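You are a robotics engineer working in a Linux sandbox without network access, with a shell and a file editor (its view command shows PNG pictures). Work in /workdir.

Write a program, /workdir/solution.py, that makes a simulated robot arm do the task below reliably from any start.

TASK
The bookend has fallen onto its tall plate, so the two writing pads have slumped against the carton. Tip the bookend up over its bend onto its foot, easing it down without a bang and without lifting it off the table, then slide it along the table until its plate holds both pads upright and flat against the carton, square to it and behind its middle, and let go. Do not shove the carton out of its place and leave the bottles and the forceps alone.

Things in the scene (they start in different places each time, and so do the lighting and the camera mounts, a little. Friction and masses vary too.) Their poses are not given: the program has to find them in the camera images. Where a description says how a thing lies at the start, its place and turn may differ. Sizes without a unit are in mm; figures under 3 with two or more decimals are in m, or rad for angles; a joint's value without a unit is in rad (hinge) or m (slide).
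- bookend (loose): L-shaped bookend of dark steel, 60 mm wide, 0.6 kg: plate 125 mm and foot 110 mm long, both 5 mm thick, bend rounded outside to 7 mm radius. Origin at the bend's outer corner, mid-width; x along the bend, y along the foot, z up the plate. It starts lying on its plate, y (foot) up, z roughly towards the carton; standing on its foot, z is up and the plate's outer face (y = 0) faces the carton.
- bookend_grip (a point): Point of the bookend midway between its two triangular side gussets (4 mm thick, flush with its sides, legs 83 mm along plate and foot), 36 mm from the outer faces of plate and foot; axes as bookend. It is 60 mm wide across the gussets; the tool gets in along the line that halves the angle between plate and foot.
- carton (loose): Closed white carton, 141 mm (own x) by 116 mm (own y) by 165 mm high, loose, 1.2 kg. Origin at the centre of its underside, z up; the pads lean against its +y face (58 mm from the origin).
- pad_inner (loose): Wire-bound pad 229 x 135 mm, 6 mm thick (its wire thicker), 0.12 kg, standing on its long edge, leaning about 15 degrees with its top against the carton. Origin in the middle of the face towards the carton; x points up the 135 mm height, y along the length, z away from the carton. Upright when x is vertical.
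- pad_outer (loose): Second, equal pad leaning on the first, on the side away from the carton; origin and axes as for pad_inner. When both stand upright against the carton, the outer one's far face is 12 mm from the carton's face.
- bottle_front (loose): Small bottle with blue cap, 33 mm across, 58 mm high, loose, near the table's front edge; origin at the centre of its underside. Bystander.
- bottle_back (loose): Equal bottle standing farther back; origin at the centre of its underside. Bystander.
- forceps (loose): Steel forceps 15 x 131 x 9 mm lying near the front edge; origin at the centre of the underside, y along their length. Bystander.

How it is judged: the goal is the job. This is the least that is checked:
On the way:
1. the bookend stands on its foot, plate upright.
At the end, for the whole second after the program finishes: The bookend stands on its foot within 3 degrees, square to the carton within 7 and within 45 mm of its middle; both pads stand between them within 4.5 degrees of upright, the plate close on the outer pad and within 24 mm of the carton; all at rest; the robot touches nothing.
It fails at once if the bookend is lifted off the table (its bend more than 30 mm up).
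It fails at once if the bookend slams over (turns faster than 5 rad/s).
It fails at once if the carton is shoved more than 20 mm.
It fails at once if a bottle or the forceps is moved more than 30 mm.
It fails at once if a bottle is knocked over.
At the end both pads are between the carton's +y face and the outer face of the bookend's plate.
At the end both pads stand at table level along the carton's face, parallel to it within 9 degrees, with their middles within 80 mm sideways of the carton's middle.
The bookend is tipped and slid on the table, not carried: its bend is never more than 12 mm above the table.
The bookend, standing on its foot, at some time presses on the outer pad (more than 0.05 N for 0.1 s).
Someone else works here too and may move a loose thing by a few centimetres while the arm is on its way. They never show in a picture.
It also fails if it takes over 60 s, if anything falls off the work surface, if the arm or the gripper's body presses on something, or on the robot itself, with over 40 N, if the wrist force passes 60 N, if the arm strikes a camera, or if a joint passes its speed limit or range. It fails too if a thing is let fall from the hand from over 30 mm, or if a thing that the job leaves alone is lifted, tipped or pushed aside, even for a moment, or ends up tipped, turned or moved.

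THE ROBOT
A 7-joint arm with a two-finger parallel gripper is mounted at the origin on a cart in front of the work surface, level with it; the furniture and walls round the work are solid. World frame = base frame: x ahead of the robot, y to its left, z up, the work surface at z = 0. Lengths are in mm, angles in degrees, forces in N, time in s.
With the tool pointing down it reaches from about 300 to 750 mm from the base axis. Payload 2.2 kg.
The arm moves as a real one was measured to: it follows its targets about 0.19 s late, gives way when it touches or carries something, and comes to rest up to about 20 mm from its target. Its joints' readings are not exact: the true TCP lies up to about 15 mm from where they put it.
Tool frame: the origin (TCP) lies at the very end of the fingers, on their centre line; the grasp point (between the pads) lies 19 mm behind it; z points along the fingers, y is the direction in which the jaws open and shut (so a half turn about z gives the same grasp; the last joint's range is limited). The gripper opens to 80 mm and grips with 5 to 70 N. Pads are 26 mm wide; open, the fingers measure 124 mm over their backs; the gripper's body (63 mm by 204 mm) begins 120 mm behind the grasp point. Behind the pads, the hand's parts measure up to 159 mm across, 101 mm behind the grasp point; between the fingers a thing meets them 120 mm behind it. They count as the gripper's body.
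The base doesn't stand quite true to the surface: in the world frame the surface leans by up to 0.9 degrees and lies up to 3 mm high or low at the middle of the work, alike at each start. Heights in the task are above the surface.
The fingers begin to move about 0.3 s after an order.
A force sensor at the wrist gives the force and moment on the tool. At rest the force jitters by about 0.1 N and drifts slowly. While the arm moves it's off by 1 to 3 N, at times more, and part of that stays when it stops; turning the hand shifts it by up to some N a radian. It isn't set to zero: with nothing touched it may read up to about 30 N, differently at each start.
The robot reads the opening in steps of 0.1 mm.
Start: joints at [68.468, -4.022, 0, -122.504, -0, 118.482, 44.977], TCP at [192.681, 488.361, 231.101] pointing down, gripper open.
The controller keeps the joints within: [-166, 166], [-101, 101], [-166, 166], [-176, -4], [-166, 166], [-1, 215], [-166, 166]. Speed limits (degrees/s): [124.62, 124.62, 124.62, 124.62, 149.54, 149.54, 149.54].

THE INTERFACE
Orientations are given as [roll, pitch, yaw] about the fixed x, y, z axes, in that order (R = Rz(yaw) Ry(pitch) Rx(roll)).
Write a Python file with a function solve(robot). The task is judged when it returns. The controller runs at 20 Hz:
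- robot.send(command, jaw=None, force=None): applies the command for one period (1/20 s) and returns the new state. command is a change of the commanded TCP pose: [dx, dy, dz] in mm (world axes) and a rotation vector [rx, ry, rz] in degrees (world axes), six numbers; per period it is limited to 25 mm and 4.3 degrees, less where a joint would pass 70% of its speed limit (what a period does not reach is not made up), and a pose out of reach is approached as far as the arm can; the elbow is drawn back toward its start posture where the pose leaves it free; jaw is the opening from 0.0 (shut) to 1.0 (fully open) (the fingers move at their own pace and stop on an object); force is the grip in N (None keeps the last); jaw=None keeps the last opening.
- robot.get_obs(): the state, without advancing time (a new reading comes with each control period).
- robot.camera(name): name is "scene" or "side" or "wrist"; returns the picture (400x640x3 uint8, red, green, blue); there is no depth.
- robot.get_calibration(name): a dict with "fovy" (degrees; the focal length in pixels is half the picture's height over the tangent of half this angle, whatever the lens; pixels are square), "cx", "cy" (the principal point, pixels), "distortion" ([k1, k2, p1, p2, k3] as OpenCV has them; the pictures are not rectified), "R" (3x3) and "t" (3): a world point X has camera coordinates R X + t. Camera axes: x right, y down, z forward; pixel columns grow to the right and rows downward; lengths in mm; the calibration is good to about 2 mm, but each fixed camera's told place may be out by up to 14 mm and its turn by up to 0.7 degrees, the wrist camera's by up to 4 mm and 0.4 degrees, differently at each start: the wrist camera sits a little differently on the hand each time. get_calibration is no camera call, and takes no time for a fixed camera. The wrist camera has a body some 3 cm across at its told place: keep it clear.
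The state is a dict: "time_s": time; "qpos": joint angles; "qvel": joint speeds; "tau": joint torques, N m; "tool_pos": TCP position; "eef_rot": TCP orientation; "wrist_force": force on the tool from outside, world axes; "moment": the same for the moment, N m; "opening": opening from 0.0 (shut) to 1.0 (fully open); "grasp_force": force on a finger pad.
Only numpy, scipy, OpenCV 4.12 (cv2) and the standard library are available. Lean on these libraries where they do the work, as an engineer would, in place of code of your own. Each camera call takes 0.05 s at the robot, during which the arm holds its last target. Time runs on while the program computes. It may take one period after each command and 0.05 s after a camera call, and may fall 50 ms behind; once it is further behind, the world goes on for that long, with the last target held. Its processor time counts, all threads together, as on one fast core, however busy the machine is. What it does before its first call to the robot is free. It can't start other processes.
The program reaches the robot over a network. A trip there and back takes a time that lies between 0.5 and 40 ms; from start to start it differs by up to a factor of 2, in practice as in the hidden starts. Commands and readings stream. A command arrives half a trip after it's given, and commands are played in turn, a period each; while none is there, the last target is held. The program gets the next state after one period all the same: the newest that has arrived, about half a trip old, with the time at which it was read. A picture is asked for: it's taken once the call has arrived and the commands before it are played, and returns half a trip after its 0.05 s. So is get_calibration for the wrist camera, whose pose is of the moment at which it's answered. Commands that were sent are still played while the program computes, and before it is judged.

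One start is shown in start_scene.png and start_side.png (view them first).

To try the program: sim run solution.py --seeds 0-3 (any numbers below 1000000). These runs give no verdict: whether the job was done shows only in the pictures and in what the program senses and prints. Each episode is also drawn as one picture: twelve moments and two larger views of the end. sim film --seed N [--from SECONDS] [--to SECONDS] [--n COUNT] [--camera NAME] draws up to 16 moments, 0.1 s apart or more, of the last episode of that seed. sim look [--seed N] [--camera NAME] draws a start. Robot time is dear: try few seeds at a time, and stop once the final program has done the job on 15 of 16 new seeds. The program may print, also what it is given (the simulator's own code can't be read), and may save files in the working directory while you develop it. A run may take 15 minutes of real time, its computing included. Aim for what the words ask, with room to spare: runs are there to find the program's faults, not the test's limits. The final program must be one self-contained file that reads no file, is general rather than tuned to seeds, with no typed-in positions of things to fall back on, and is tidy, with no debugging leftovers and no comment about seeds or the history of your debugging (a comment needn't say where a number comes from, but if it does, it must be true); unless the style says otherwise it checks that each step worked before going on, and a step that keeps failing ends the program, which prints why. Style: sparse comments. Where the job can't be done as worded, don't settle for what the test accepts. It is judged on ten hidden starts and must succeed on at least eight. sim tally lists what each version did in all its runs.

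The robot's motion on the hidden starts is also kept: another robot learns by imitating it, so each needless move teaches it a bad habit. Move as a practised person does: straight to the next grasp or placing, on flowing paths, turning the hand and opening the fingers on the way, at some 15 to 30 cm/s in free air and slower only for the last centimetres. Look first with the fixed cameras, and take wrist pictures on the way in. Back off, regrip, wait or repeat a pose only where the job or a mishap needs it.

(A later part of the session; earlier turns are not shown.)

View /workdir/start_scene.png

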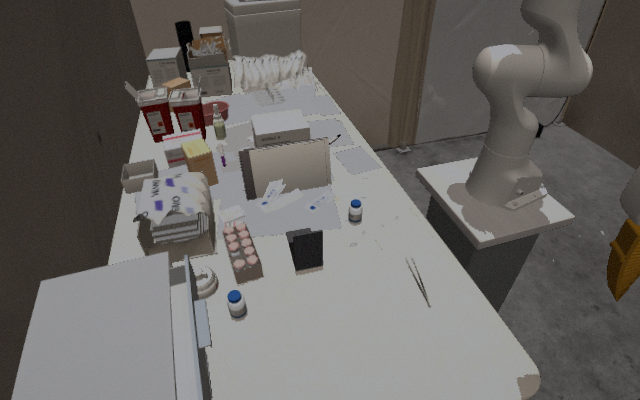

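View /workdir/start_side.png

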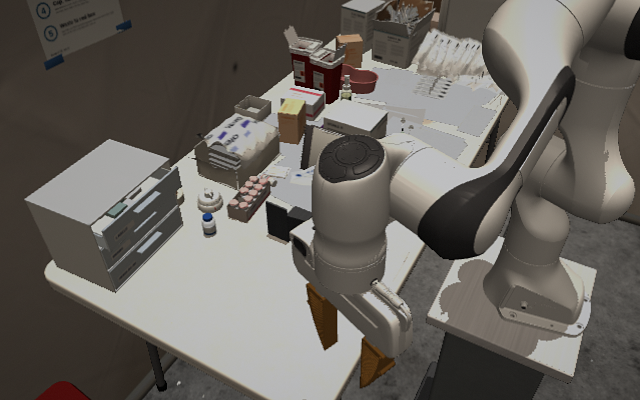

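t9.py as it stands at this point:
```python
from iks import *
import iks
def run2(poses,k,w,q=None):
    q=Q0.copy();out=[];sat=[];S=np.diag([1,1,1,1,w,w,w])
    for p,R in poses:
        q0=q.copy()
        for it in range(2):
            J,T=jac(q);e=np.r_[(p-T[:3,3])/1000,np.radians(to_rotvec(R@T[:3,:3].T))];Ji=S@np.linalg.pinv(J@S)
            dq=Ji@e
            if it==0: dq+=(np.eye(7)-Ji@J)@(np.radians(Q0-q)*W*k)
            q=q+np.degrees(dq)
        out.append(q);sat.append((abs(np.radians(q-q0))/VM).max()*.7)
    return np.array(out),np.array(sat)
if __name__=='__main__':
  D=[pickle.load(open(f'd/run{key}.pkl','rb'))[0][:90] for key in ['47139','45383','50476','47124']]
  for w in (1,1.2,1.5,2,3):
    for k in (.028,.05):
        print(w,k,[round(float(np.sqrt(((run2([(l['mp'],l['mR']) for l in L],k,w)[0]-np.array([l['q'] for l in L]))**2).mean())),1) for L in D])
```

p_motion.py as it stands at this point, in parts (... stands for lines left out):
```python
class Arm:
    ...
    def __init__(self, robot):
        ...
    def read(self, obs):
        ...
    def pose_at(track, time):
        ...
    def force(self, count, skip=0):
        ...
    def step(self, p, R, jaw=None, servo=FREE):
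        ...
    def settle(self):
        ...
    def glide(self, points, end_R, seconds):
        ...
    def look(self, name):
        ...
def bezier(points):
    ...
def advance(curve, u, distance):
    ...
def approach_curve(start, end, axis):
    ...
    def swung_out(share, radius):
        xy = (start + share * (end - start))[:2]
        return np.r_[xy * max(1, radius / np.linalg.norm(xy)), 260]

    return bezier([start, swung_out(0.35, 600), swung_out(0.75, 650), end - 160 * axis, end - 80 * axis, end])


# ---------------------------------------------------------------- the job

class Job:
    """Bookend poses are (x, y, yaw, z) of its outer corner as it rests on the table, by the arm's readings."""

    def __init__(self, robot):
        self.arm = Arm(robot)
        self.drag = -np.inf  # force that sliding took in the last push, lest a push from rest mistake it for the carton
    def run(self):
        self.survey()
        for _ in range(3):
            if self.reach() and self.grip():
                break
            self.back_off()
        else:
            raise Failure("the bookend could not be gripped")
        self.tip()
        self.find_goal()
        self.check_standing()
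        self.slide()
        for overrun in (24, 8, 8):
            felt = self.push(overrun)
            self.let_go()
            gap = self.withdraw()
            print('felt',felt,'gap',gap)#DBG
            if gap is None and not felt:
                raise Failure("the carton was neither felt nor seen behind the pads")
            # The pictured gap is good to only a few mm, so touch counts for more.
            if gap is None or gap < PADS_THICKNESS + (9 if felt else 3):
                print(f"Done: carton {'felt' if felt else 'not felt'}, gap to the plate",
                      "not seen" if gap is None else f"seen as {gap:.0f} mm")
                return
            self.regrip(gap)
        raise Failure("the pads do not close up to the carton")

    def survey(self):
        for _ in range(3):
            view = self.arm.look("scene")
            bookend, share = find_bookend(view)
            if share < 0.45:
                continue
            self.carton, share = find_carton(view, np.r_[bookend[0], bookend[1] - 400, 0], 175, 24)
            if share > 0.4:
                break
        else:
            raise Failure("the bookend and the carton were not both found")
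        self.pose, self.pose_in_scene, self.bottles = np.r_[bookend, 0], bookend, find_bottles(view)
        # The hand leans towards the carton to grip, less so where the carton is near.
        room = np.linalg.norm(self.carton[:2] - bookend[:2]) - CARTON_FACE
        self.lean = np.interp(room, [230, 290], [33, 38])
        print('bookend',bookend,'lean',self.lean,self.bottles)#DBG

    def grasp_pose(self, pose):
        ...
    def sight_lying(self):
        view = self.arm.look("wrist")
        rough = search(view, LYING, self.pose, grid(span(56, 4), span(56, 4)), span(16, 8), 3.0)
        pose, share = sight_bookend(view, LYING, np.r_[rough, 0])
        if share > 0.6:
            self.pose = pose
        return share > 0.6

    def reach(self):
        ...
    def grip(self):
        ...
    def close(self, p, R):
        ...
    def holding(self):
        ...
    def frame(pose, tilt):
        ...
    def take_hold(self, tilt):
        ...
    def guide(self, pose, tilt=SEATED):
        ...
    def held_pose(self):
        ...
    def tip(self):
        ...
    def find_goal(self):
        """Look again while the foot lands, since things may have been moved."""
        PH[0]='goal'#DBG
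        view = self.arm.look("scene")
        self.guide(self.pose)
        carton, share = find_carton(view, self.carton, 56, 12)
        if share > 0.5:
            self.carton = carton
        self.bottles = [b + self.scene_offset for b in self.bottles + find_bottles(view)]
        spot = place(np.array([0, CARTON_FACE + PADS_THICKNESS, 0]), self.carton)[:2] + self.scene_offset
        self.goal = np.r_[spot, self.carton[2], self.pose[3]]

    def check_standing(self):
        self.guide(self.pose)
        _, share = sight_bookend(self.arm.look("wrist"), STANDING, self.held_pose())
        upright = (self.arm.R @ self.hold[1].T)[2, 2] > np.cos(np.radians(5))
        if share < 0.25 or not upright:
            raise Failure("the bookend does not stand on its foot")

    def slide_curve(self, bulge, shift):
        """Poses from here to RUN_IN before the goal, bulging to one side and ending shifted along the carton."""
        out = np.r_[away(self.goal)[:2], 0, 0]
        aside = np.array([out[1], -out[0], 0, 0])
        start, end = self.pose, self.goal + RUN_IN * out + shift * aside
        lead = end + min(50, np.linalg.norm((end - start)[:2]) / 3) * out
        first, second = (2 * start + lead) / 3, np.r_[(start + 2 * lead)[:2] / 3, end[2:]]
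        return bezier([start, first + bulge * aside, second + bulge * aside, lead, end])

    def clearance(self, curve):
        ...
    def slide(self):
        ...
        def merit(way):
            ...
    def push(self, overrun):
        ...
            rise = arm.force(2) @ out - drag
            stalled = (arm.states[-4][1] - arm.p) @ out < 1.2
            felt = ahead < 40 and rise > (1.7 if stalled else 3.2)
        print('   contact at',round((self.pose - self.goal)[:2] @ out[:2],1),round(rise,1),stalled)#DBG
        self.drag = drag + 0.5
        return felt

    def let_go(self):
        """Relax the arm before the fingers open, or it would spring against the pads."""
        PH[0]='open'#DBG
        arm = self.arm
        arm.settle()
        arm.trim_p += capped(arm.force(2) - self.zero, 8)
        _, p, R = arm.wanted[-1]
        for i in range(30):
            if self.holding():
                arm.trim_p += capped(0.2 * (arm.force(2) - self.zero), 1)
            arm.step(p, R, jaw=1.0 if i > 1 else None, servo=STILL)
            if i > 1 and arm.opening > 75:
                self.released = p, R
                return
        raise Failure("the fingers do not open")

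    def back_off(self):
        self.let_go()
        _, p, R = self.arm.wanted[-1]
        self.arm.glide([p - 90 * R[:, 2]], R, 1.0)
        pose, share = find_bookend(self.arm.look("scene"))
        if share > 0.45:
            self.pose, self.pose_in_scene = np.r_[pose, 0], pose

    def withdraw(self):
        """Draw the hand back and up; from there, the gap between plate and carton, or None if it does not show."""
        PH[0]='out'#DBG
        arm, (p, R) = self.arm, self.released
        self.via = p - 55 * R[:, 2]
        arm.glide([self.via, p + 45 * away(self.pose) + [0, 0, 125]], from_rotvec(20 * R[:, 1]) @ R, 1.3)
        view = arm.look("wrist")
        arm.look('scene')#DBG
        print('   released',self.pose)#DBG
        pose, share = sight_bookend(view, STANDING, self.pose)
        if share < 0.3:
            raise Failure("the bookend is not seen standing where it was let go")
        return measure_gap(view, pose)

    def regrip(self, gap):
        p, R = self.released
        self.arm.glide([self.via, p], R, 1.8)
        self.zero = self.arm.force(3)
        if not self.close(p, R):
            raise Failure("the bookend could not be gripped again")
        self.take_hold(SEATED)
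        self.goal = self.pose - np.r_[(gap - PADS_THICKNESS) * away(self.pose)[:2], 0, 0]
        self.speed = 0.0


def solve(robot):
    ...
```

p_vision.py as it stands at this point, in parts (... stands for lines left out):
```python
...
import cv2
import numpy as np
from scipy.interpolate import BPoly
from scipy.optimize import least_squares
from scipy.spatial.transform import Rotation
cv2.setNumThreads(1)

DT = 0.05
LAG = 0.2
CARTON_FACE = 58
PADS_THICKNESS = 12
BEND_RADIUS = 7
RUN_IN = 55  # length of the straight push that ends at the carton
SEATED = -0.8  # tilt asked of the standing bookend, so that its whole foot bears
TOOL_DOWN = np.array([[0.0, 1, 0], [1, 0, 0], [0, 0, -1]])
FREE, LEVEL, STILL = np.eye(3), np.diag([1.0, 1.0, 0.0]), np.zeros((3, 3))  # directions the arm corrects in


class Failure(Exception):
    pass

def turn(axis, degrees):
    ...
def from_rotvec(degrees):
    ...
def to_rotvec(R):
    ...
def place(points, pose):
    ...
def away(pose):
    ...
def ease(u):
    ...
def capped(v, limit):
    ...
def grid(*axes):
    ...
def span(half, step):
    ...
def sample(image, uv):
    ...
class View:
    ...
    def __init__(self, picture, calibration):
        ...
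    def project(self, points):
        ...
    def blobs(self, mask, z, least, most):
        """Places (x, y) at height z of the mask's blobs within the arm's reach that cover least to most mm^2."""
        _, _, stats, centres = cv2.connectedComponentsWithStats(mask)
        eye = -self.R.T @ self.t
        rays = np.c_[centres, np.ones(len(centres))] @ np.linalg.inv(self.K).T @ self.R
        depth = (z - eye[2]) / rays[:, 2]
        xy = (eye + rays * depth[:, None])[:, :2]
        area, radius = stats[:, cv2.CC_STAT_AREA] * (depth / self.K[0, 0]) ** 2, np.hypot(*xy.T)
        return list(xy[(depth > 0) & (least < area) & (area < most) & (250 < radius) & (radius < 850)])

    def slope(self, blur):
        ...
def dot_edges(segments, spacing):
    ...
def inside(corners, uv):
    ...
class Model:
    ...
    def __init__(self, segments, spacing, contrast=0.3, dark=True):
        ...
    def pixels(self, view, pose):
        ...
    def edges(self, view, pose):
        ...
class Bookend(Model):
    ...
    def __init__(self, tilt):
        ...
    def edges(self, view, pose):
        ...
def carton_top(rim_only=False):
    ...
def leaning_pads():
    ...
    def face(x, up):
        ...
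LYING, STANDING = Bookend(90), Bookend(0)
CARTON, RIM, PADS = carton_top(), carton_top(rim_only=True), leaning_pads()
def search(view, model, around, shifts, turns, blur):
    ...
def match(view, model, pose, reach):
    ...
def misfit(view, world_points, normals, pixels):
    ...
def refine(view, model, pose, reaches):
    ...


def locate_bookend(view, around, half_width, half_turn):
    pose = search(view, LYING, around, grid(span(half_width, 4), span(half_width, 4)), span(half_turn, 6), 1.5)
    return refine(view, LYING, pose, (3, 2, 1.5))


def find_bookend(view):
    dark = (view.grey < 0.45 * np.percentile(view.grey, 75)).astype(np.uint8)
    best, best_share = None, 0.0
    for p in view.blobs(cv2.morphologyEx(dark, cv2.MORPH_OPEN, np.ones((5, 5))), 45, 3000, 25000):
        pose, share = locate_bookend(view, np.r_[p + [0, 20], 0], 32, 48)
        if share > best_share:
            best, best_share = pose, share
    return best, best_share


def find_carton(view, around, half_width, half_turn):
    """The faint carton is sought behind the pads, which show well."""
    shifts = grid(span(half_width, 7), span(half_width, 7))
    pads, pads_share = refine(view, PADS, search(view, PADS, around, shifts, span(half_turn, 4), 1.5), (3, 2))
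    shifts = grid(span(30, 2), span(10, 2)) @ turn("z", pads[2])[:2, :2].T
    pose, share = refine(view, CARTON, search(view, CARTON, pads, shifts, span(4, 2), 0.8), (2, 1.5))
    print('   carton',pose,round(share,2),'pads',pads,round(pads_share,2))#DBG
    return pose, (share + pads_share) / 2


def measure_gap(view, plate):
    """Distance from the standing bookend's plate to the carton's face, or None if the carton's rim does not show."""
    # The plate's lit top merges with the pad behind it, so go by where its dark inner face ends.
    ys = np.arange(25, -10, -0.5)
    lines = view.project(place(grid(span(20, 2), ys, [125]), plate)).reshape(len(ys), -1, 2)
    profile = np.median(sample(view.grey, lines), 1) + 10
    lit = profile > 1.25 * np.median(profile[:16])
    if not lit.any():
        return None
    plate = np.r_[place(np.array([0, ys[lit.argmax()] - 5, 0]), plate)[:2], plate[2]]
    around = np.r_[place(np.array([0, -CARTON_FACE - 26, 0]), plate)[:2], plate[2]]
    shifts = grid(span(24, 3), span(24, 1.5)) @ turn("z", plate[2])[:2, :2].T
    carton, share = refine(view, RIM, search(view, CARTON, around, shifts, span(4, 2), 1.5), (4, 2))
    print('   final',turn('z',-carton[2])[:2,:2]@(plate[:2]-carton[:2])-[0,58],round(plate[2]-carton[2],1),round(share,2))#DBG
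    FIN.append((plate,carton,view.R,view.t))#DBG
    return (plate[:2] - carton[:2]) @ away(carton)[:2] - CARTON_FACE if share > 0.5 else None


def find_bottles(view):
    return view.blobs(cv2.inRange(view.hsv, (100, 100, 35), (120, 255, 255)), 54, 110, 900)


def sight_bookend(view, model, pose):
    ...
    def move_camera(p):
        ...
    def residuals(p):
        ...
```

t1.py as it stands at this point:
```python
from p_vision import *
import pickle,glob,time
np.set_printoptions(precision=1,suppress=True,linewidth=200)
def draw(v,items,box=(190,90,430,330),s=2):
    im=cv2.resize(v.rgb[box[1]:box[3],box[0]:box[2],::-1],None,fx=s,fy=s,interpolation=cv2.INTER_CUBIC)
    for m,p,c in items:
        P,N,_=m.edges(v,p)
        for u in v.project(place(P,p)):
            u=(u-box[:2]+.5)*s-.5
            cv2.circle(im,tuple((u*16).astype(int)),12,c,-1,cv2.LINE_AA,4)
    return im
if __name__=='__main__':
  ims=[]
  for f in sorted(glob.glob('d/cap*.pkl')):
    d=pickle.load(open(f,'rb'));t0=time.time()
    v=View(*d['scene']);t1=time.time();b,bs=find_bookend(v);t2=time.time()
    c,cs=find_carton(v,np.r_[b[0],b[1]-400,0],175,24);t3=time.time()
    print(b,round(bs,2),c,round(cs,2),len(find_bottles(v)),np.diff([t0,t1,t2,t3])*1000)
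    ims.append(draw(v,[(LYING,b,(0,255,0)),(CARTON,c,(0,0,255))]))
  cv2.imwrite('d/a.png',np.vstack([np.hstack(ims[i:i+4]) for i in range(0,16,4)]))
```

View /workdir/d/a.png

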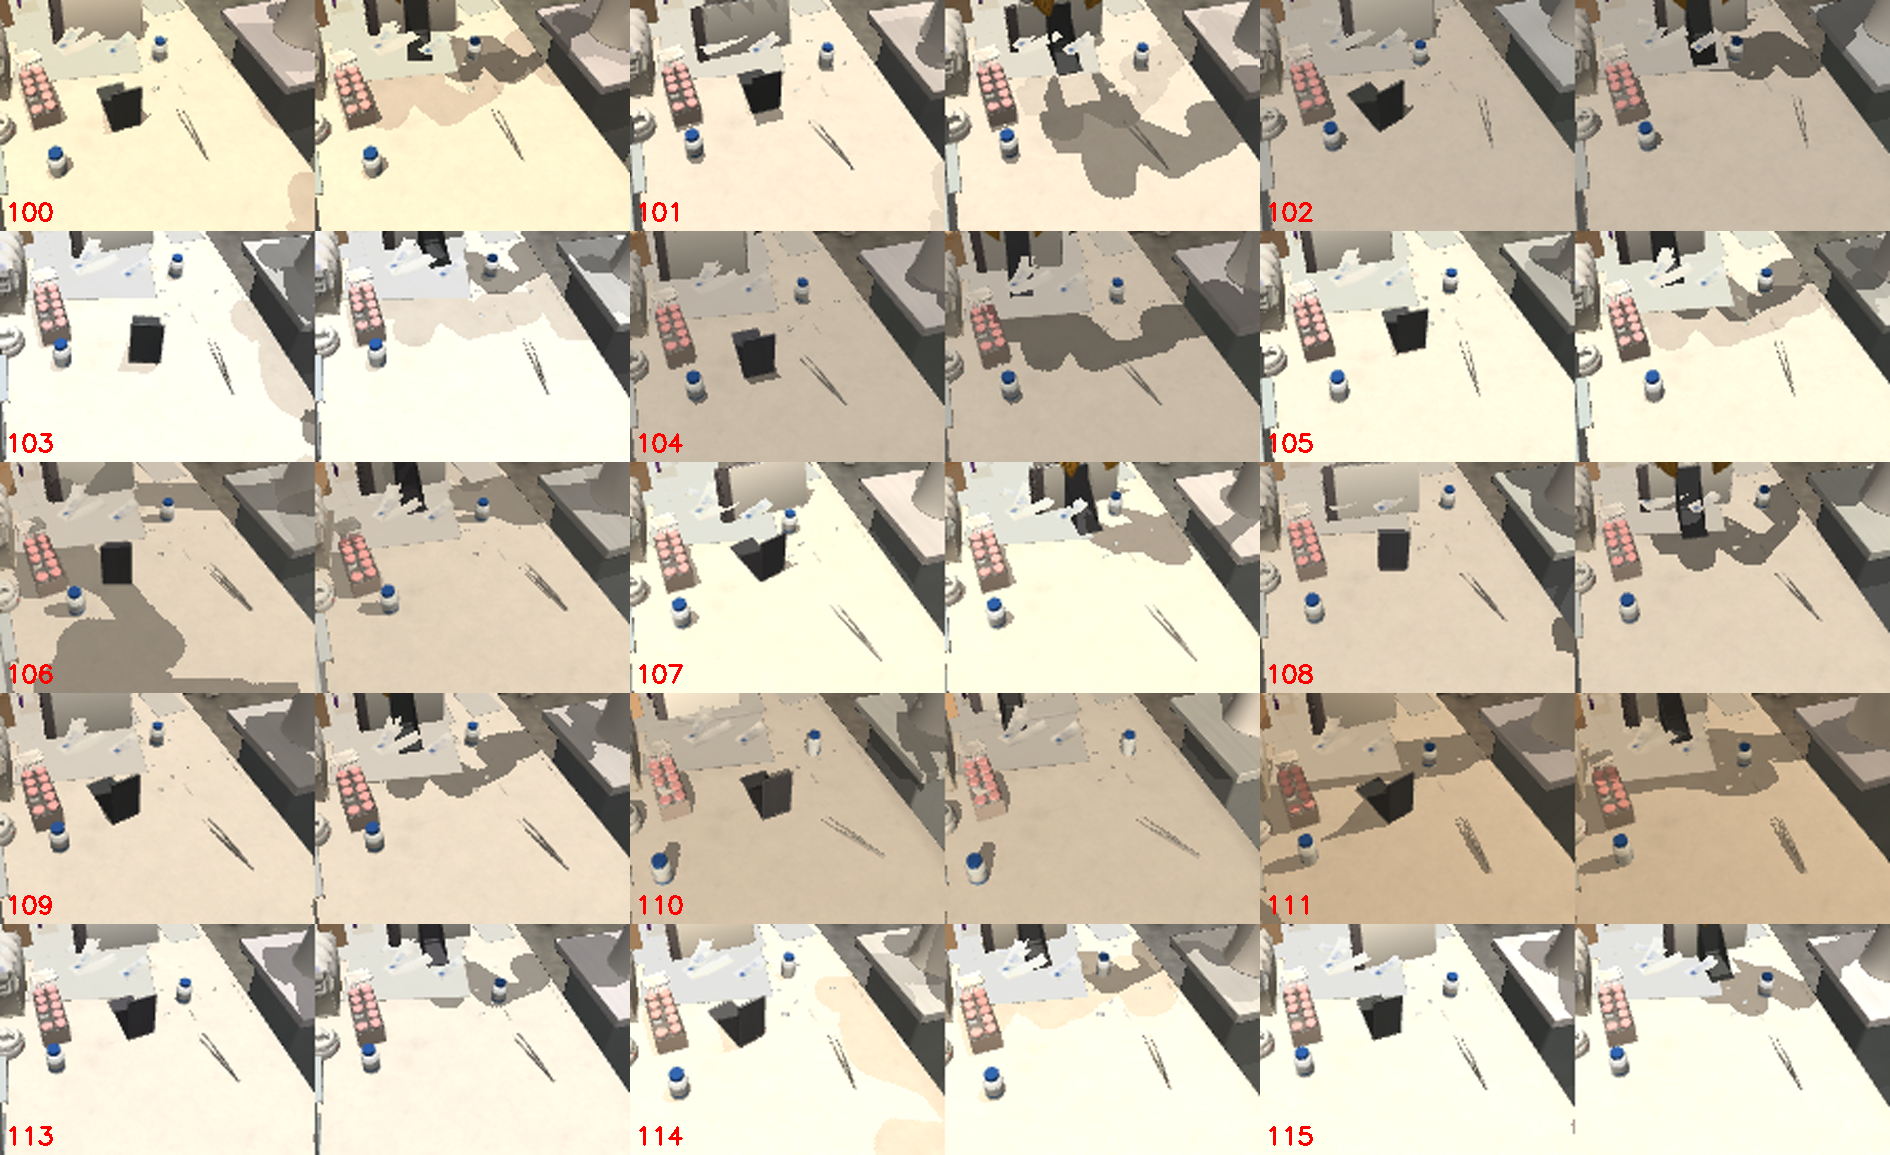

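```bash
cd /workdir; sed -i "s/^        self.goal = np.r_\[spot, self.carton\[2\], self.pose\[3\]\]/&\n        print('   goal',self.goal,'from',self.pose,'offset',self.scene_offset,self.bottles)#DBG/" p_motion.py; cat p_vision.py p_motion.py p_dev.py > dev.py; sim run dev.py --seeds 107,102 | tee o.txt; sim tally | tail -2;  sim film --seed 107 --from 8.2 --to 12.5 --n 12 --camera wrist
```

```text
seed 107: ran (15.89 s, 0.62 s of it while the program computed)
  peaks (forces smoothed over 0.04 s; joint_speed as a share of its limit): {'wrist_N': 5.72, 'joint_speed': 0.59}
  printed:
    key 49078
       carton [ 477.3 -174.3    4.4] 0.84 pads [ 465.  -179.9    2. ] 0.53
    bookend [506.  130.5  18. ] lean 34.5141014608334 [array([427.5,   1.2]), array([697.1, 194.4])]
       sight [503.4 122.1  20.8   0.1  -0.5  -0.8] 0.99
       sight [498.6 122.9  20.6  -1.   -0.9  -0.7] 0.96
       sight [496.9 123.4  20.9  -1.3  -1.1  -0.4] 0.94
       scene bookend [505.6 129.7  19.4] 0.9534883720930233
       carton [ 476.8 -174.2    6. ] 0.85 pads [ 460.6 -180.3    1.6] 0.72
       goal [ 460.7 -110.8    6.    -1.3] from [498.8 121.   20.8  -1.3] offset [-8.8 -6.3] [array([418.7,  -5.1]), array([688.3, 188.2]), array([418.8,  -4.9]), array([688.3, 188.2])]
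       sight [500.7 120.6  20.4   4.9  -0.9  -0.4] 0.93
       bulge 0.0 0.0 -17.0
       contact at -1.4 2.1 True
       released [ 461.1 -112.2    6.     5.6]
       sight [ 462.5 -114.2    6.3    1.5   -0.2   -0.2] 0.87
       final [-6.5 16.3] 0.3 1.0
    felt True gap 16.30842144216038
    Done: carton felt, gap to the plate seen as 16 mm
seed 102: ran (16.38 s, 0.56 s of it while the program computed)
  peaks (forces smoothed over 0.04 s; joint_speed as a share of its limit): {'wrist_N': 6.3, 'joint_speed': 0.6}; upsets: ['bookend was moved 26 mm at 2.3 s']
  printed:
    key 48973
       carton [ 465.8 -171.6   -4.9] 0.82 pads [ 466.8 -173.7   -4.9] 0.94
    bookend [540.8 169.3  18.6] lean 38.0 [array([428.8,   7.3]), array([656.7, 182.5])]
       sight [526.3 167.1  21.3  -2.   -0.2  -1.5] 0.98
       sight [521.  167.8  21.2  -0.5  -0.8  -0.6] 0.94
       sight [519.1 167.9  21.4  -1.9  -1.3  -0.6] 0.93
       scene bookend [516.4 176.8  19.7] 0.9545454545454546
       carton [ 465.7 -171.6   -4.9] 0.81 pads [ 466.7 -173.6   -4.9] 0.96
       goal [ 474.4 -110.8   -4.9   -1.9] from [521.5 165.6  21.1  -1.9] offset [ 2.7 -8.9] [array([431.4,  -1.6]), array([659.4, 173.6]), array([431.6,  -1.5]), array([659.4, 173.6])]
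       sight [522.3 166.5  21.6   3.2   0.   -0.2] 0.68
       bulge 0.0 20.0 -3.0
       contact at -7.2 2.0 True
       released [ 494.3 -119.7   -4.6    5. ]
       sight [ 495.5 -121.6   -4.3    1.2   -0.4   -0.6] 0.91
       final [18.1 14. ] -0.1 1.0
    felt True gap 13.963904836831972
    Done: carton felt, gap to the plate seen as 14 mm
seed 102 drawn, picture: /workdir/pics/film_51_102.png
seed 107 drawn, picture: /workdir/pics/film_51_107.png
2 run
version 9, solution.py as it stands: 16 runs, on seeds 100-115; peak wrist force 8 N, highest fall 0 mm, largest shift of a thing to be left alone 74 mm
version 10, dev.py: 2 runs, on seeds 102,107; peak wrist force 6 N, highest fall 0 mm, largest shift of a thing to be left alone 81 mm
picture: /workdir/pics/part_0_107.png
```

View /workdir/pics/part_0_107.png

```bash
cd /workdir; cat > t18.py <<'E'
from t1 import *
ims=[]
for k in ('49078','48973'):
    L,P,F=pickle.load(open(f'd/run{k}.pkl','rb'))
    S=[p for p in P if p['n']=='scene']
    for p in (S[0],S[-1]):
        v=View(p['rgb'],dict(fovy=57.61778,cx=p['K'][0,2],cy=p['K'][1,2],distortion=np.zeros(5),R=p['R'],t=p['t']));print(find_bottles(v))
    ims.append([p for p in P if p['n']=='wrist'][-1]['rgb'][...,::-1])
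    for l in L:
        if l['ph'] in('slide','push') and int(l['t']*20)%4==0: print(l['mp'],end='')
    print()
cv2.imwrite('d/a.png',np.hstack(ims))
E
python3 t18.py
```

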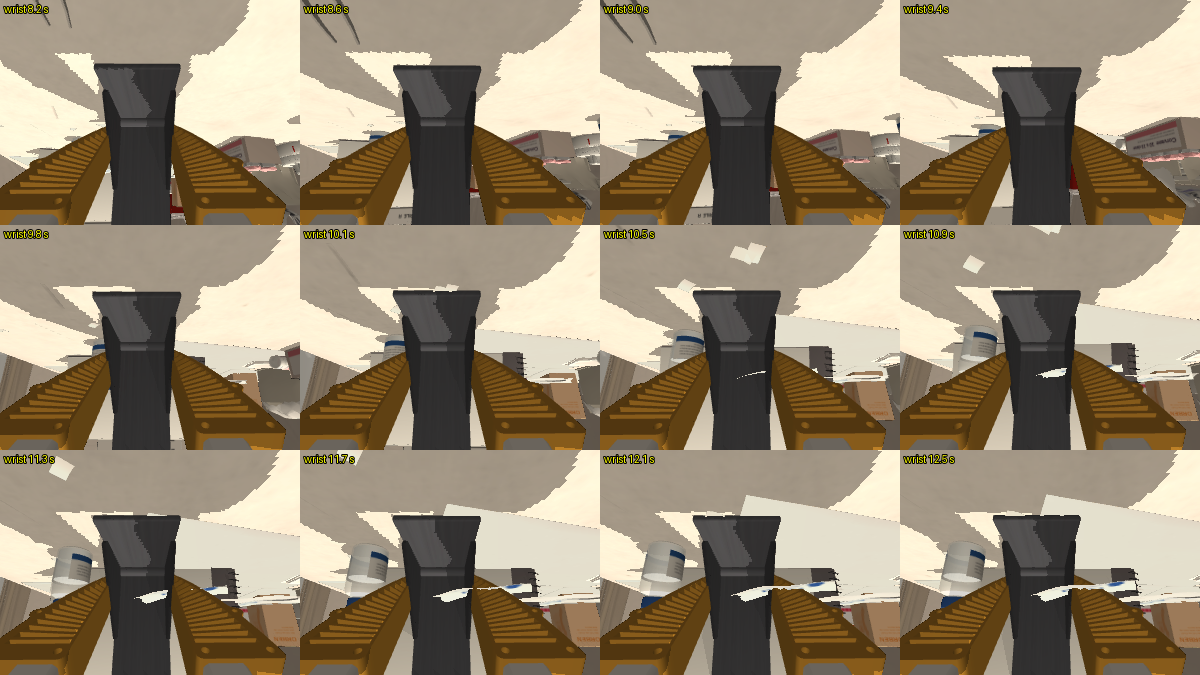

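```text
[array([427.5,   1.2]), array([697.1, 194.4])]
[array([377.5, -62. ]), array([697.1, 194.4])]
[494.1 138.9  29.8][494.3 138.4  29.9][494.3 126.8  30.3][486.6  95.2  30.3][472.8  55.7  30.5][460.8  22.1  29.5][451.6  -1.2  29.2][449.7 -20.6  29.1][450.8 -36.2  29.2][452.6 -47.5  29.3][454.3 -57.   29.3][455.6 -63.9  29.4][456.4 -70.8  29.4][457.1 -77.1  29.5][457.7 -81.6  29.5][458.2 -85.2  29.6][458.7 -89.1  29.6][458.9 -91.3  29.6]
[array([428.8,   7.3]), array([656.7, 182.5])]
[array([420.3,  -4. ]), array([656.6, 182.4])]
[516.5 184.4  27.2][517.2 182.7  27.3][519.5 166.6  27.4][518.8 128.7  27.4][516.7  84.4  27.3][514.2  48.1  27.3][510.3  19.8  27.6][503.8  -2.9  27.5][500.4 -23.2  27.4][499.2 -39.3  27.4][498.4 -50.3  27.4][497.6 -59.3  27.4][497.3 -66.7  27.4][497.1 -72.5  27.5][496.8 -78.4  27.5][496.7 -83.1  27.6][496.7 -86.7  27.6][496.6 -90.1  27.7][496.5 -93.5  27.7][496.3 -97.   27.8][496.3 -97.5  27.8]
```

```bash
cd /workdir; cat > t19.py <<'E'
from t1 import *
def mk(p,fov,R=None,t=None): return View(p['rgb'],dict(fovy=fov,cx=p['K'][0,2],cy=p['K'][1,2],distortion=np.zeros(5),R=p['R'] if R is None else R,t=p['t'] if t is None else t))
import p_vision
p_vision.print=lambda *a:0
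for f in sorted(glob.glob('d/run*.pkl')):
    L,P,F=pickle.load(open(f,'rb'))
    W=[p for p in P if p['n']=='wrist'];S=[p for p in P if p['n']=='scene']
    w=mk(W[-1],62.787185,F[-1][2],F[-1][3]);pl=F[-1][0]
    bw=w.blobs(cv2.inRange(w.hsv,(100,100,25),(120,255,255)),55,300,1200)
    v=mk(S[0],57.61778);b0,_=find_bookend(v);c,_=find_carton(v,np.r_[b0[0],b0[1]-400,0],175,24)
    bs=find_bottles(mk(S[-1],57.61778));loc=lambda b,p:(b-p[:2])@turn('z',p[2])[:2,:2]
    print(f,'wrist/plate',[loc(b,pl) for b in bw],'wrist/carton',[loc(b,F[-1][1]) for b in bw],'scene/carton',[loc(b,c) for b in bs if b[0]<500])
E
python3 t19.py; sim film --seed 102 --from 9.6 --to 13.4 --n 16 --camera wrist
```

```text
d/run45383.pkl wrist/plate [array([-115.2,  160.4])] wrist/carton [array([-124.7,  230.9])] scene/carton []
d/run47124.pkl wrist/plate [array([-107.6,  149.5])] wrist/carton [array([-109.7,  230.7])] scene/carton [array([-103.3,  220.1])]
d/run47139.pkl wrist/plate [] wrist/carton [] scene/carton [array([-210. ,  298.3])]
d/run48430.pkl wrist/plate [array([-156.2,  163.2])] wrist/carton [array([-148.4,  240.3])] scene/carton [array([-158.7,  227.1])]
d/run48902.pkl wrist/plate [] wrist/carton [] scene/carton [array([-176. ,  271.3])]
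d/run48973.pkl wrist/plate [array([-75.6, 100.7])] wrist/carton [array([-57.3, 172.8])] scene/carton [array([-59.8, 163.1])]
d/run49078.pkl wrist/plate [array([-83.5,  57.1])] wrist/carton [array([-90.3, 130.9])] scene/carton [array([-90.9, 119.7])]
d/run49525.pkl wrist/plate [array([-164.7,   96.3])] wrist/carton [array([-166.6,  166.5])] scene/carton [array([-168.2,  163. ])]
d/run50476.pkl wrist/plate [array([-92.3, 104.3])] wrist/carton [array([-87.7, 178. ])] scene/carton [array([-86.3, 167. ])]
d/run50839.pkl wrist/plate [array([-162.3,  158.7])] wrist/carton [array([-167.7,  228.5])] scene/carton [array([-164.7,  234.9])]
d/run51212.pkl wrist/plate [] wrist/carton [] scene/carton []
picture: /workdir/pics/part_1_102.png
```

View /workdir/pics/part_1_102.png

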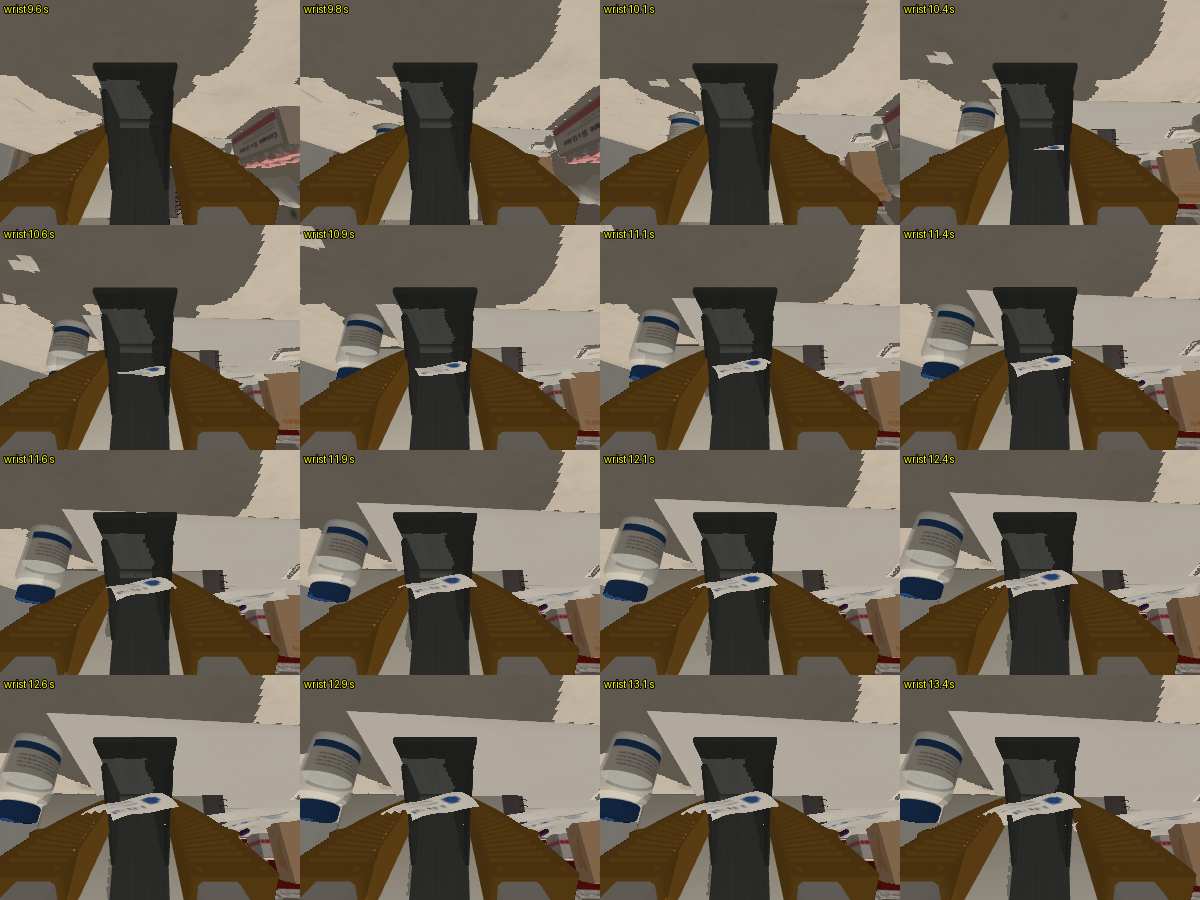

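```bash
cd /workdir; python3 - <<'E'
s=open('p_vision.py').read()
a=s.index('def find_bookend(');b=s.index('def measure_gap')
s=s[:a]+'''def find_bookend(view):
    """Try the dark blobs, then paler ones, as glare can lighten the steel."""
    best, best_share = None, 0.0
    for level in np.array([0.45, 0.65, 0.8]) * np.percentile(view.grey, 75):
        dark = cv2.morphologyEx((view.grey < level).astype(np.uint8), cv2.MORPH_OPEN, np.ones((5, 5)))
        for p in view.blobs(dark, 45, 3000, 25000):
            pose, share = locate_bookend(view, np.r_[p + [0, 20], 0], 32, 48)
            if share > 0.8:
                return pose, share
            if share > best_share:
                best, best_share = pose, share
    return best, best_share


def find_carton(view, around, half_width, half_turn):
    """The pads show well and give the distance of the carton's face; its own faint edges give its middle."""
    shifts = grid(span(half_width, 7), span(half_width, 7))
    pads, pads_share = refine(view, PADS, search(view, PADS, around, shifts, span(half_turn, 4), 1.5), (3, 2))
    axes = turn("z", pads[2])[:2, :2]
    carton = search(view, CARTON, pads, grid(span(24, 2), span(6, 2)) @ axes.T, span(4, 2), 0.8)
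    carton, share = refine(view, CARTON, carton, (2, 1.5))
    print('   carton',carton,round(share,2),'pads',pads,round(pads_share,2))#DBG
    shift = np.clip((carton - pads)[:2] @ axes, [-20, 0], [20, 4])
    yaw = pads[2] + np.clip(carton[2] - pads[2], -3, 4) / 2
    return np.r_[pads[:2] + axes @ shift, yaw], (share + pads_share) / 2


'''+s[b:]
s=s.replace("(250 < radius) & (radius < 850)","(300 < radius) & (radius < 850)")
s=s.replace("(100, 100, 35), (120, 255, 255)), 54, 110, 900)","(100, 70, 35), (120, 255, 255)), 54, 130, 900)")
s=s.replace("RUN_IN = 55  # length of the straight push that ends at the carton\n","RUN_IN = 55  # the bookend is square to the carton from this far before its goal\n")
open('p_vision.py','w').write(s)

s=open('p_motion.py').read()
s=s.replace('''# ---------------------------------------------------------------- the job
''','''def clearance(poses, bottle, fingers):
    """A bottle's distance from the bookend, the low part of the fingers and the wrist camera, at each of the poses."""
    local = ((bottle - poses[..., :2]) @ [1, 1j]) * np.exp(-1j * np.radians(poses[..., 2]))
    to_boxes = [np.hypot(np.maximum(abs(local.real) - half_width, 0), local.imag - np.clip(local.imag, 0, length))
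                for half_width, length in ((30, 110), fingers)]
    return np.min([*to_boxes, abs(local - (10 + 215j)) - 35], 0) - 17


def plan_slide(start, goal, bottles, fingers, margin):
    """Distances before the goal and the bookend's poses there: straight for the goal, but swerving round the bottles."""
    across, out = np.r_[turn("z", goal[2])[:2, 0], 0, 0], np.r_[away(goal)[:2], 0, 0]
    length = (start - goal) @ out
    ahead = np.linspace(-10, length, 100)
    t = np.clip((ahead - RUN_IN) / (length - RUN_IN), 0, 1)
    poses = goal + np.outer(ahead, out) + np.outer(t * t * (2 - t) * ((start - goal) @ across), across)
    poses[:, 2] += (start[2] - goal[2]) * ease((t - 0.2) / 0.8)
    steps = np.arange(0, 120, 2)
    for bottle in bottles:
        nearest = poses[np.linalg.norm(poses[:, :2] + 50 * out[:2] - bottle, axis=1).argmin()]
        aside = across * np.sign((nearest[:2] - bottle) @ across[:2])
        blocked = clearance(poses[:, None] + steps[:, None] * aside, bottle, fingers) < margin
        needed = (blocked * (steps + 2)).max(1) * (ahead >= 0)
        since_start = (length - ahead)[:, None]
        ramp_in = ease(since_start / np.maximum(length - ahead, 30))
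        ramp_out = 1 - ease((ahead - ahead[:, None]) / np.clip(ahead - 40, 45, 150))
        poses += np.outer((needed * ramp_in * ramp_out).max(1), aside)
    return ahead, poses


# ---------------------------------------------------------------- the job
''')
a=s.index('        self.slide()\n');b=s.index('    def survey')
s=s[:a]+'''        path = self.choose_path()
        for overrun in (30, 10, 10):
            felt = self.slide(*path, overrun)
            self.let_go()
            gap = self.withdraw()
            # The pictured gap is good to only a few mm, so touch counts for more.
            if felt if gap is None else gap < PADS_THICKNESS + (9 if felt else 3):
                print(f"Done: carton {'felt' if felt else 'not felt'}, gap to the plate",
                      "not seen" if gap is None else f"seen as {gap:.0f} mm")
                return
            self.regrip([self.via, self.released[0]], self.released[1], 1.8)
            left = 10 if gap is None else gap - PADS_THICKNESS
            self.goal = self.pose - np.r_[left * away(self.pose)[:2], 0, 0]
            path = np.array([0, left]), np.array([self.goal, self.pose])
        raise Failure("the pads do not close up to the carton")

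'''+s[b:]
s=s.replace("            if share < 0.45:\n                continue","            if share < 0.55:\n                continue").replace("        if share > 0.45:\n            self.pose, self.pose_in","        if share > 0.55:\n            self.pose, self.pose_in")
s=s.replace('''        if share > 0.6:
            self.pose = pose
        return share > 0.6''','''        if share > 0.55:
            self.pose = pose
        return share > 0.55''')
s=s.replace('''        self.bottles = [b + self.scene_offset for b in self.bottles + find_bottles(view)]
''','''        now = find_bottles(view)
        hidden = [b for b in self.bottles if all(np.linalg.norm(b - other) > 60 for other in now)]
        self.bottles = [b + self.scene_offset for b in now + hidden]
''')
a=s.index('    def slide_curve(');b=s.index('    def let_go')
s=s[:a]+'''    def choose_path(self):
        """A path that clears the bottles; where one stands close by the goal, that takes a steeper grip."""
        def plan(fingers, margin, most_off_middle):
            ahead, poses = plan_slide(self.pose, self.goal, self.bottles, fingers, margin)
            off_middle = np.linalg.norm(poses[ahead <= 5][-1, :2] - self.goal[:2])
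            clear = all(clearance(poses[ahead >= 0], b, fingers).min() > 2 for b in self.bottles)
            print('   plan',fingers,margin,round(off_middle,1),clear)#DBG
            return (ahead, poses) if clear and off_middle < most_off_middle else None

        path = plan(LEANING_FINGERS, 13, 20)
        if path is None:
            self.let_go()
            self.pose = self.held_pose()
            R = turn("z", self.pose[2]) @ turn("x", -20) @ TOOL_DOWN
            self.regrip([place(np.array([0, 27, 42 + self.pose[3]]), self.pose) + 19 * R[:, 2]], R, 1.2)
            path = plan(STEEP_FINGERS, 13, 28) or plan(STEEP_FINGERS, 7, 36)
        if path is None:
            raise Failure("a bottle stands where the bookend has to go")
        return path

    def slide(self, distances, poses, overrun):
        """Slide on and push the pads upright until the carton is felt (True) or the goal is passed by overrun."""
        arm, out = self.arm, away(self.goal)
        ahead, speed, felt, drag = distances[-1], 0.0, False, self.drag
        while not felt and ahead > -overrun - 4:
            PH[0]='slide' if ahead>RUN_IN else 'push'#DBG
            speed = min(speed + 20, np.interp(ahead, [10, RUN_IN, 155], [18, 70, 190]))
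            ahead -= speed * DT
            pose = np.array([np.interp(ahead, distances, column) for column in poses.T])
            pose[:2] += min(ahead - distances[0], 0) * out[:2]
            self.guide(pose)
            drag = max(arm.force(8, skip=7) @ out, self.drag)
            rise = arm.force(2) @ out - drag
            stalled = (arm.states[-4][1] - arm.p) @ out < 1.2
            felt = ahead < 40 and rise > (1.7 if stalled else 3.2)
        self.pose, self.drag = self.held_pose(), drag + 0.5
        print('   contact at',round((self.pose - self.goal)[:2] @ out[:2],1),round(rise,1),stalled)#DBG
        return felt

'''+s[b:]
s=s.replace('''        arm.glide([self.via, p + 45 * away(self.pose) + [0, 0, 125]], from_rotvec(20 * R[:, 1]) @ R, 1.3)
''','''        over = place(np.array([0, 66, 150 + self.pose[3]]), self.pose)
        arm.glide([self.via, over], turn("z", self.pose[2]) @ turn("x", -32) @ TOOL_DOWN, 1.3)
''')
a=s.index('    def regrip(');b=s.index('def solve')
s=s[:a]+'''    def regrip(self, points, R, seconds):
        self.arm.glide(points, R, seconds)
        self.zero = self.arm.force(3)
        if not self.close(points[-1], R):
            raise Failure("the bookend could not be gripped again")
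        self.take_hold(0)


'''+s[b:]
open('p_motion.py','w').write(s)
s=open('p_vision.py').read()
s=s.replace("TOOL_DOWN =","LEANING_FINGERS, STEEP_FINGERS = (60, 88), (56, 55)  # half width and length of what is below a bottle's top\nTOOL_DOWN =",1)
open('p_vision.py','w').write(s)
E
sed -i 's/range(0,16,4)/range(2,18,4)/; s/len(find_bottles(v))/np.array(find_bottles(v)).round().tolist()/' t1.py;  OMP_NUM_THREADS=1 python3 t1.py | grep -v ' carton'
cat > t20.py <<'E'
from t9 import *
exec(''.join(l for l in open('p_motion.py') if '#DBG' not in l))
ims=[]
for st,g,B in [([498.8,121,20.8,0],[460.7,-110.8,6,0],[[418.7,-5.1],[688,188]]),([521.5,165.6,21.1,0],[474.4,-110.8,-4.9,0],[[431.4,-1.6],[659,173]]),([520,172,-.9,0],[515.7,-63.8,9.5,0],[[415,18],[660,198]]),([490,150,-15,0],[450,-170,0,0],[[425,20],[620,200]])]:
  st,g,B=np.array(st,float),np.array(g,float),list(np.array(B,float));row=[]
  for F in (LEANING_FINGERS,STEEP_FINGERS):
    a,P=plan_slide(st,g,B,F,13);print(np.linalg.norm(P[a<=5][-1,:2]-g[:2]).round(),[clearance(P[a>=0],b,F).min().round() for b in B],abs(P[-1]-st).max())
    im=np.full((480,330,3),255,np.uint8);T=lambda p:(np.array([p[0]-370,260-p[1]])).astype(int)
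    for p in P[a>=0][::9]:
        for hw,ln in((30,110),F): cv2.polylines(im,[np.array([T(q) for q in place(np.array([[-hw,0,0],[hw,0,0],[hw,ln,0],[-hw,ln,0]]),p)])],True,(200,200,200))
    cv2.polylines(im,[np.array([T(p) for p in P])],False,(0,0,255));cv2.circle(im,T(g),3,(0,150,0),-1)
    for b in B: cv2.circle(im,T(b),17,(255,0,0))
    row.append(im)
  ims.append(np.vstack(row))
cv2.imwrite('d/b.png',np.hstack(ims))
E
python3 t20.py
```

View /workdir/d/b.png

```text
[524.2 192.4  -3.2] 0.99 [ 537.2 -119.1    9.7] 0.82 [[425.0, 32.0], [670.0, 212.0]] [  6.4 238.5 176.6]
[524.3 175.1  16.9] 1.0 [ 493.2 -214.2    1.1] 0.95 [[384.0, 3.0], [641.0, 254.0]] [  5.6 151.  180.9]
[518.9 195.3   3.7] 0.84 [ 568.1 -247.8   -8.5] 0.71 [[400.0, 76.0], [698.0, 204.0]] [  4.7  64.1 173.6]
[537.1 120.7 -13.7] 0.97 [ 440.5 -230.7  -10.9] 0.89 [[363.0, 14.0], [647.0, 162.0]] [  4.3 127.6 166.4]
[498.8 146.   -2.9] 0.9 [ 501.4 -181.7   -8.6] 0.84 [[409.0, 35.0], [704.0, 252.0]] [  4.  254.  156.5]
[496.2 181.8   3.9] 1.0 [ 582.4 -298.3   -2.2] 0.68 [[356.0, 33.0], [717.0, 246.0]] [  2.9  81.9 192.8]
[486.5 197.7  10.1] 0.95 [ 562.5 -296.7    5.5] 0.82 [[398.0, 76.0], [688.0, 231.0]] [  5.1 395.1 140. ]
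[489.2 159.9  -4.4] 1.0 [ 554.5 -274.9   -6.1] 0.91 [[376.0, -6.0], [707.0, 235.0]] [  3.1 263.2 109.2]
[528.8 137.9  10.9] 1.0 [ 497.  -222.3  -10.1] 0.87 [[355.0, -38.0], [647.0, 198.0]] [  3.1  40.9 115.6]
[523.7 205.7  13.2] 0.94 [ 561.3 -253.3  -12.3] 0.92 [[400.0, -19.0], [656.0, 250.0]] [  2.9 156.3 162.2]
[500.5 168.    0.5] 0.96 [ 495.2 -197.2   -6.5] 0.86 [[362.0, 46.0], [671.0, 188.0]] [  3.4 120.5 120.7]
[513.1 178.7  -5.3] 1.0 [ 537.8 -277.    -8.9] 0.95 [[408.0, 21.0], [713.0, 206.0]] [  3.3 156.4 122.8]
[527.  191.4  16.7] 1.0 [ 526.4 -236.7   -9.5] 0.92 [[365.0, 59.0], [695.0, 207.0]] [  6.2 121.8 108.6]
[499.8 200.   11.5] 1.0 [ 523.3 -184.4   -3.5] 0.83 [[365.0, -11.0], [718.0, 202.0]] [  3.  146.1 110.1]
[534.7 193.8   0. ] 0.99 [ 515.3 -189.2    7.7] 0.81 [[408.0, 57.0], [654.0, 200.0]] [  2.7 130.4 132.6]
[563.7 179.2   0.2] 1.0 [ 525.8 -200.7  -11.7] 0.92 [[380.0, 56.0], [682.0, 177.0]] [  4.8 151.2 115.4]
[526.3 193.4  13.7] 1.0 [ 559.5 -271.5   -4.7] 0.97 [[412.0, -26.0], [661.0, 189.0]] [  5.9 185.8 178.3]
[513.6 135.2  -3.4] 1.0 [ 515.4 -234.4    4.8] 0.82 [[378.0, 8.0], [666.0, 175.0]] [  6.1 170.5 157.1]
56.0 [np.float64(14.0), np.float64(124.0)] 1.4210854715202004e-14
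30.0 [np.float64(14.0), np.float64(128.0)] 1.4210854715202004e-14
38.0 [np.float64(13.0), np.float64(59.0)] 2.842170943040401e-14
13.0 [np.float64(13.0), np.float64(63.0)] 2.842170943040401e-14
8.0 [np.float64(15.0), np.float64(63.0)] 3.3306690738754696e-16
5.0 [np.float64(15.0), np.float64(67.0)] 3.3306690738754696e-16
26.0 [np.float64(14.0), np.float64(29.0)] 0.0
26.0 [np.float64(14.0), np.float64(33.0)] 0.0
```

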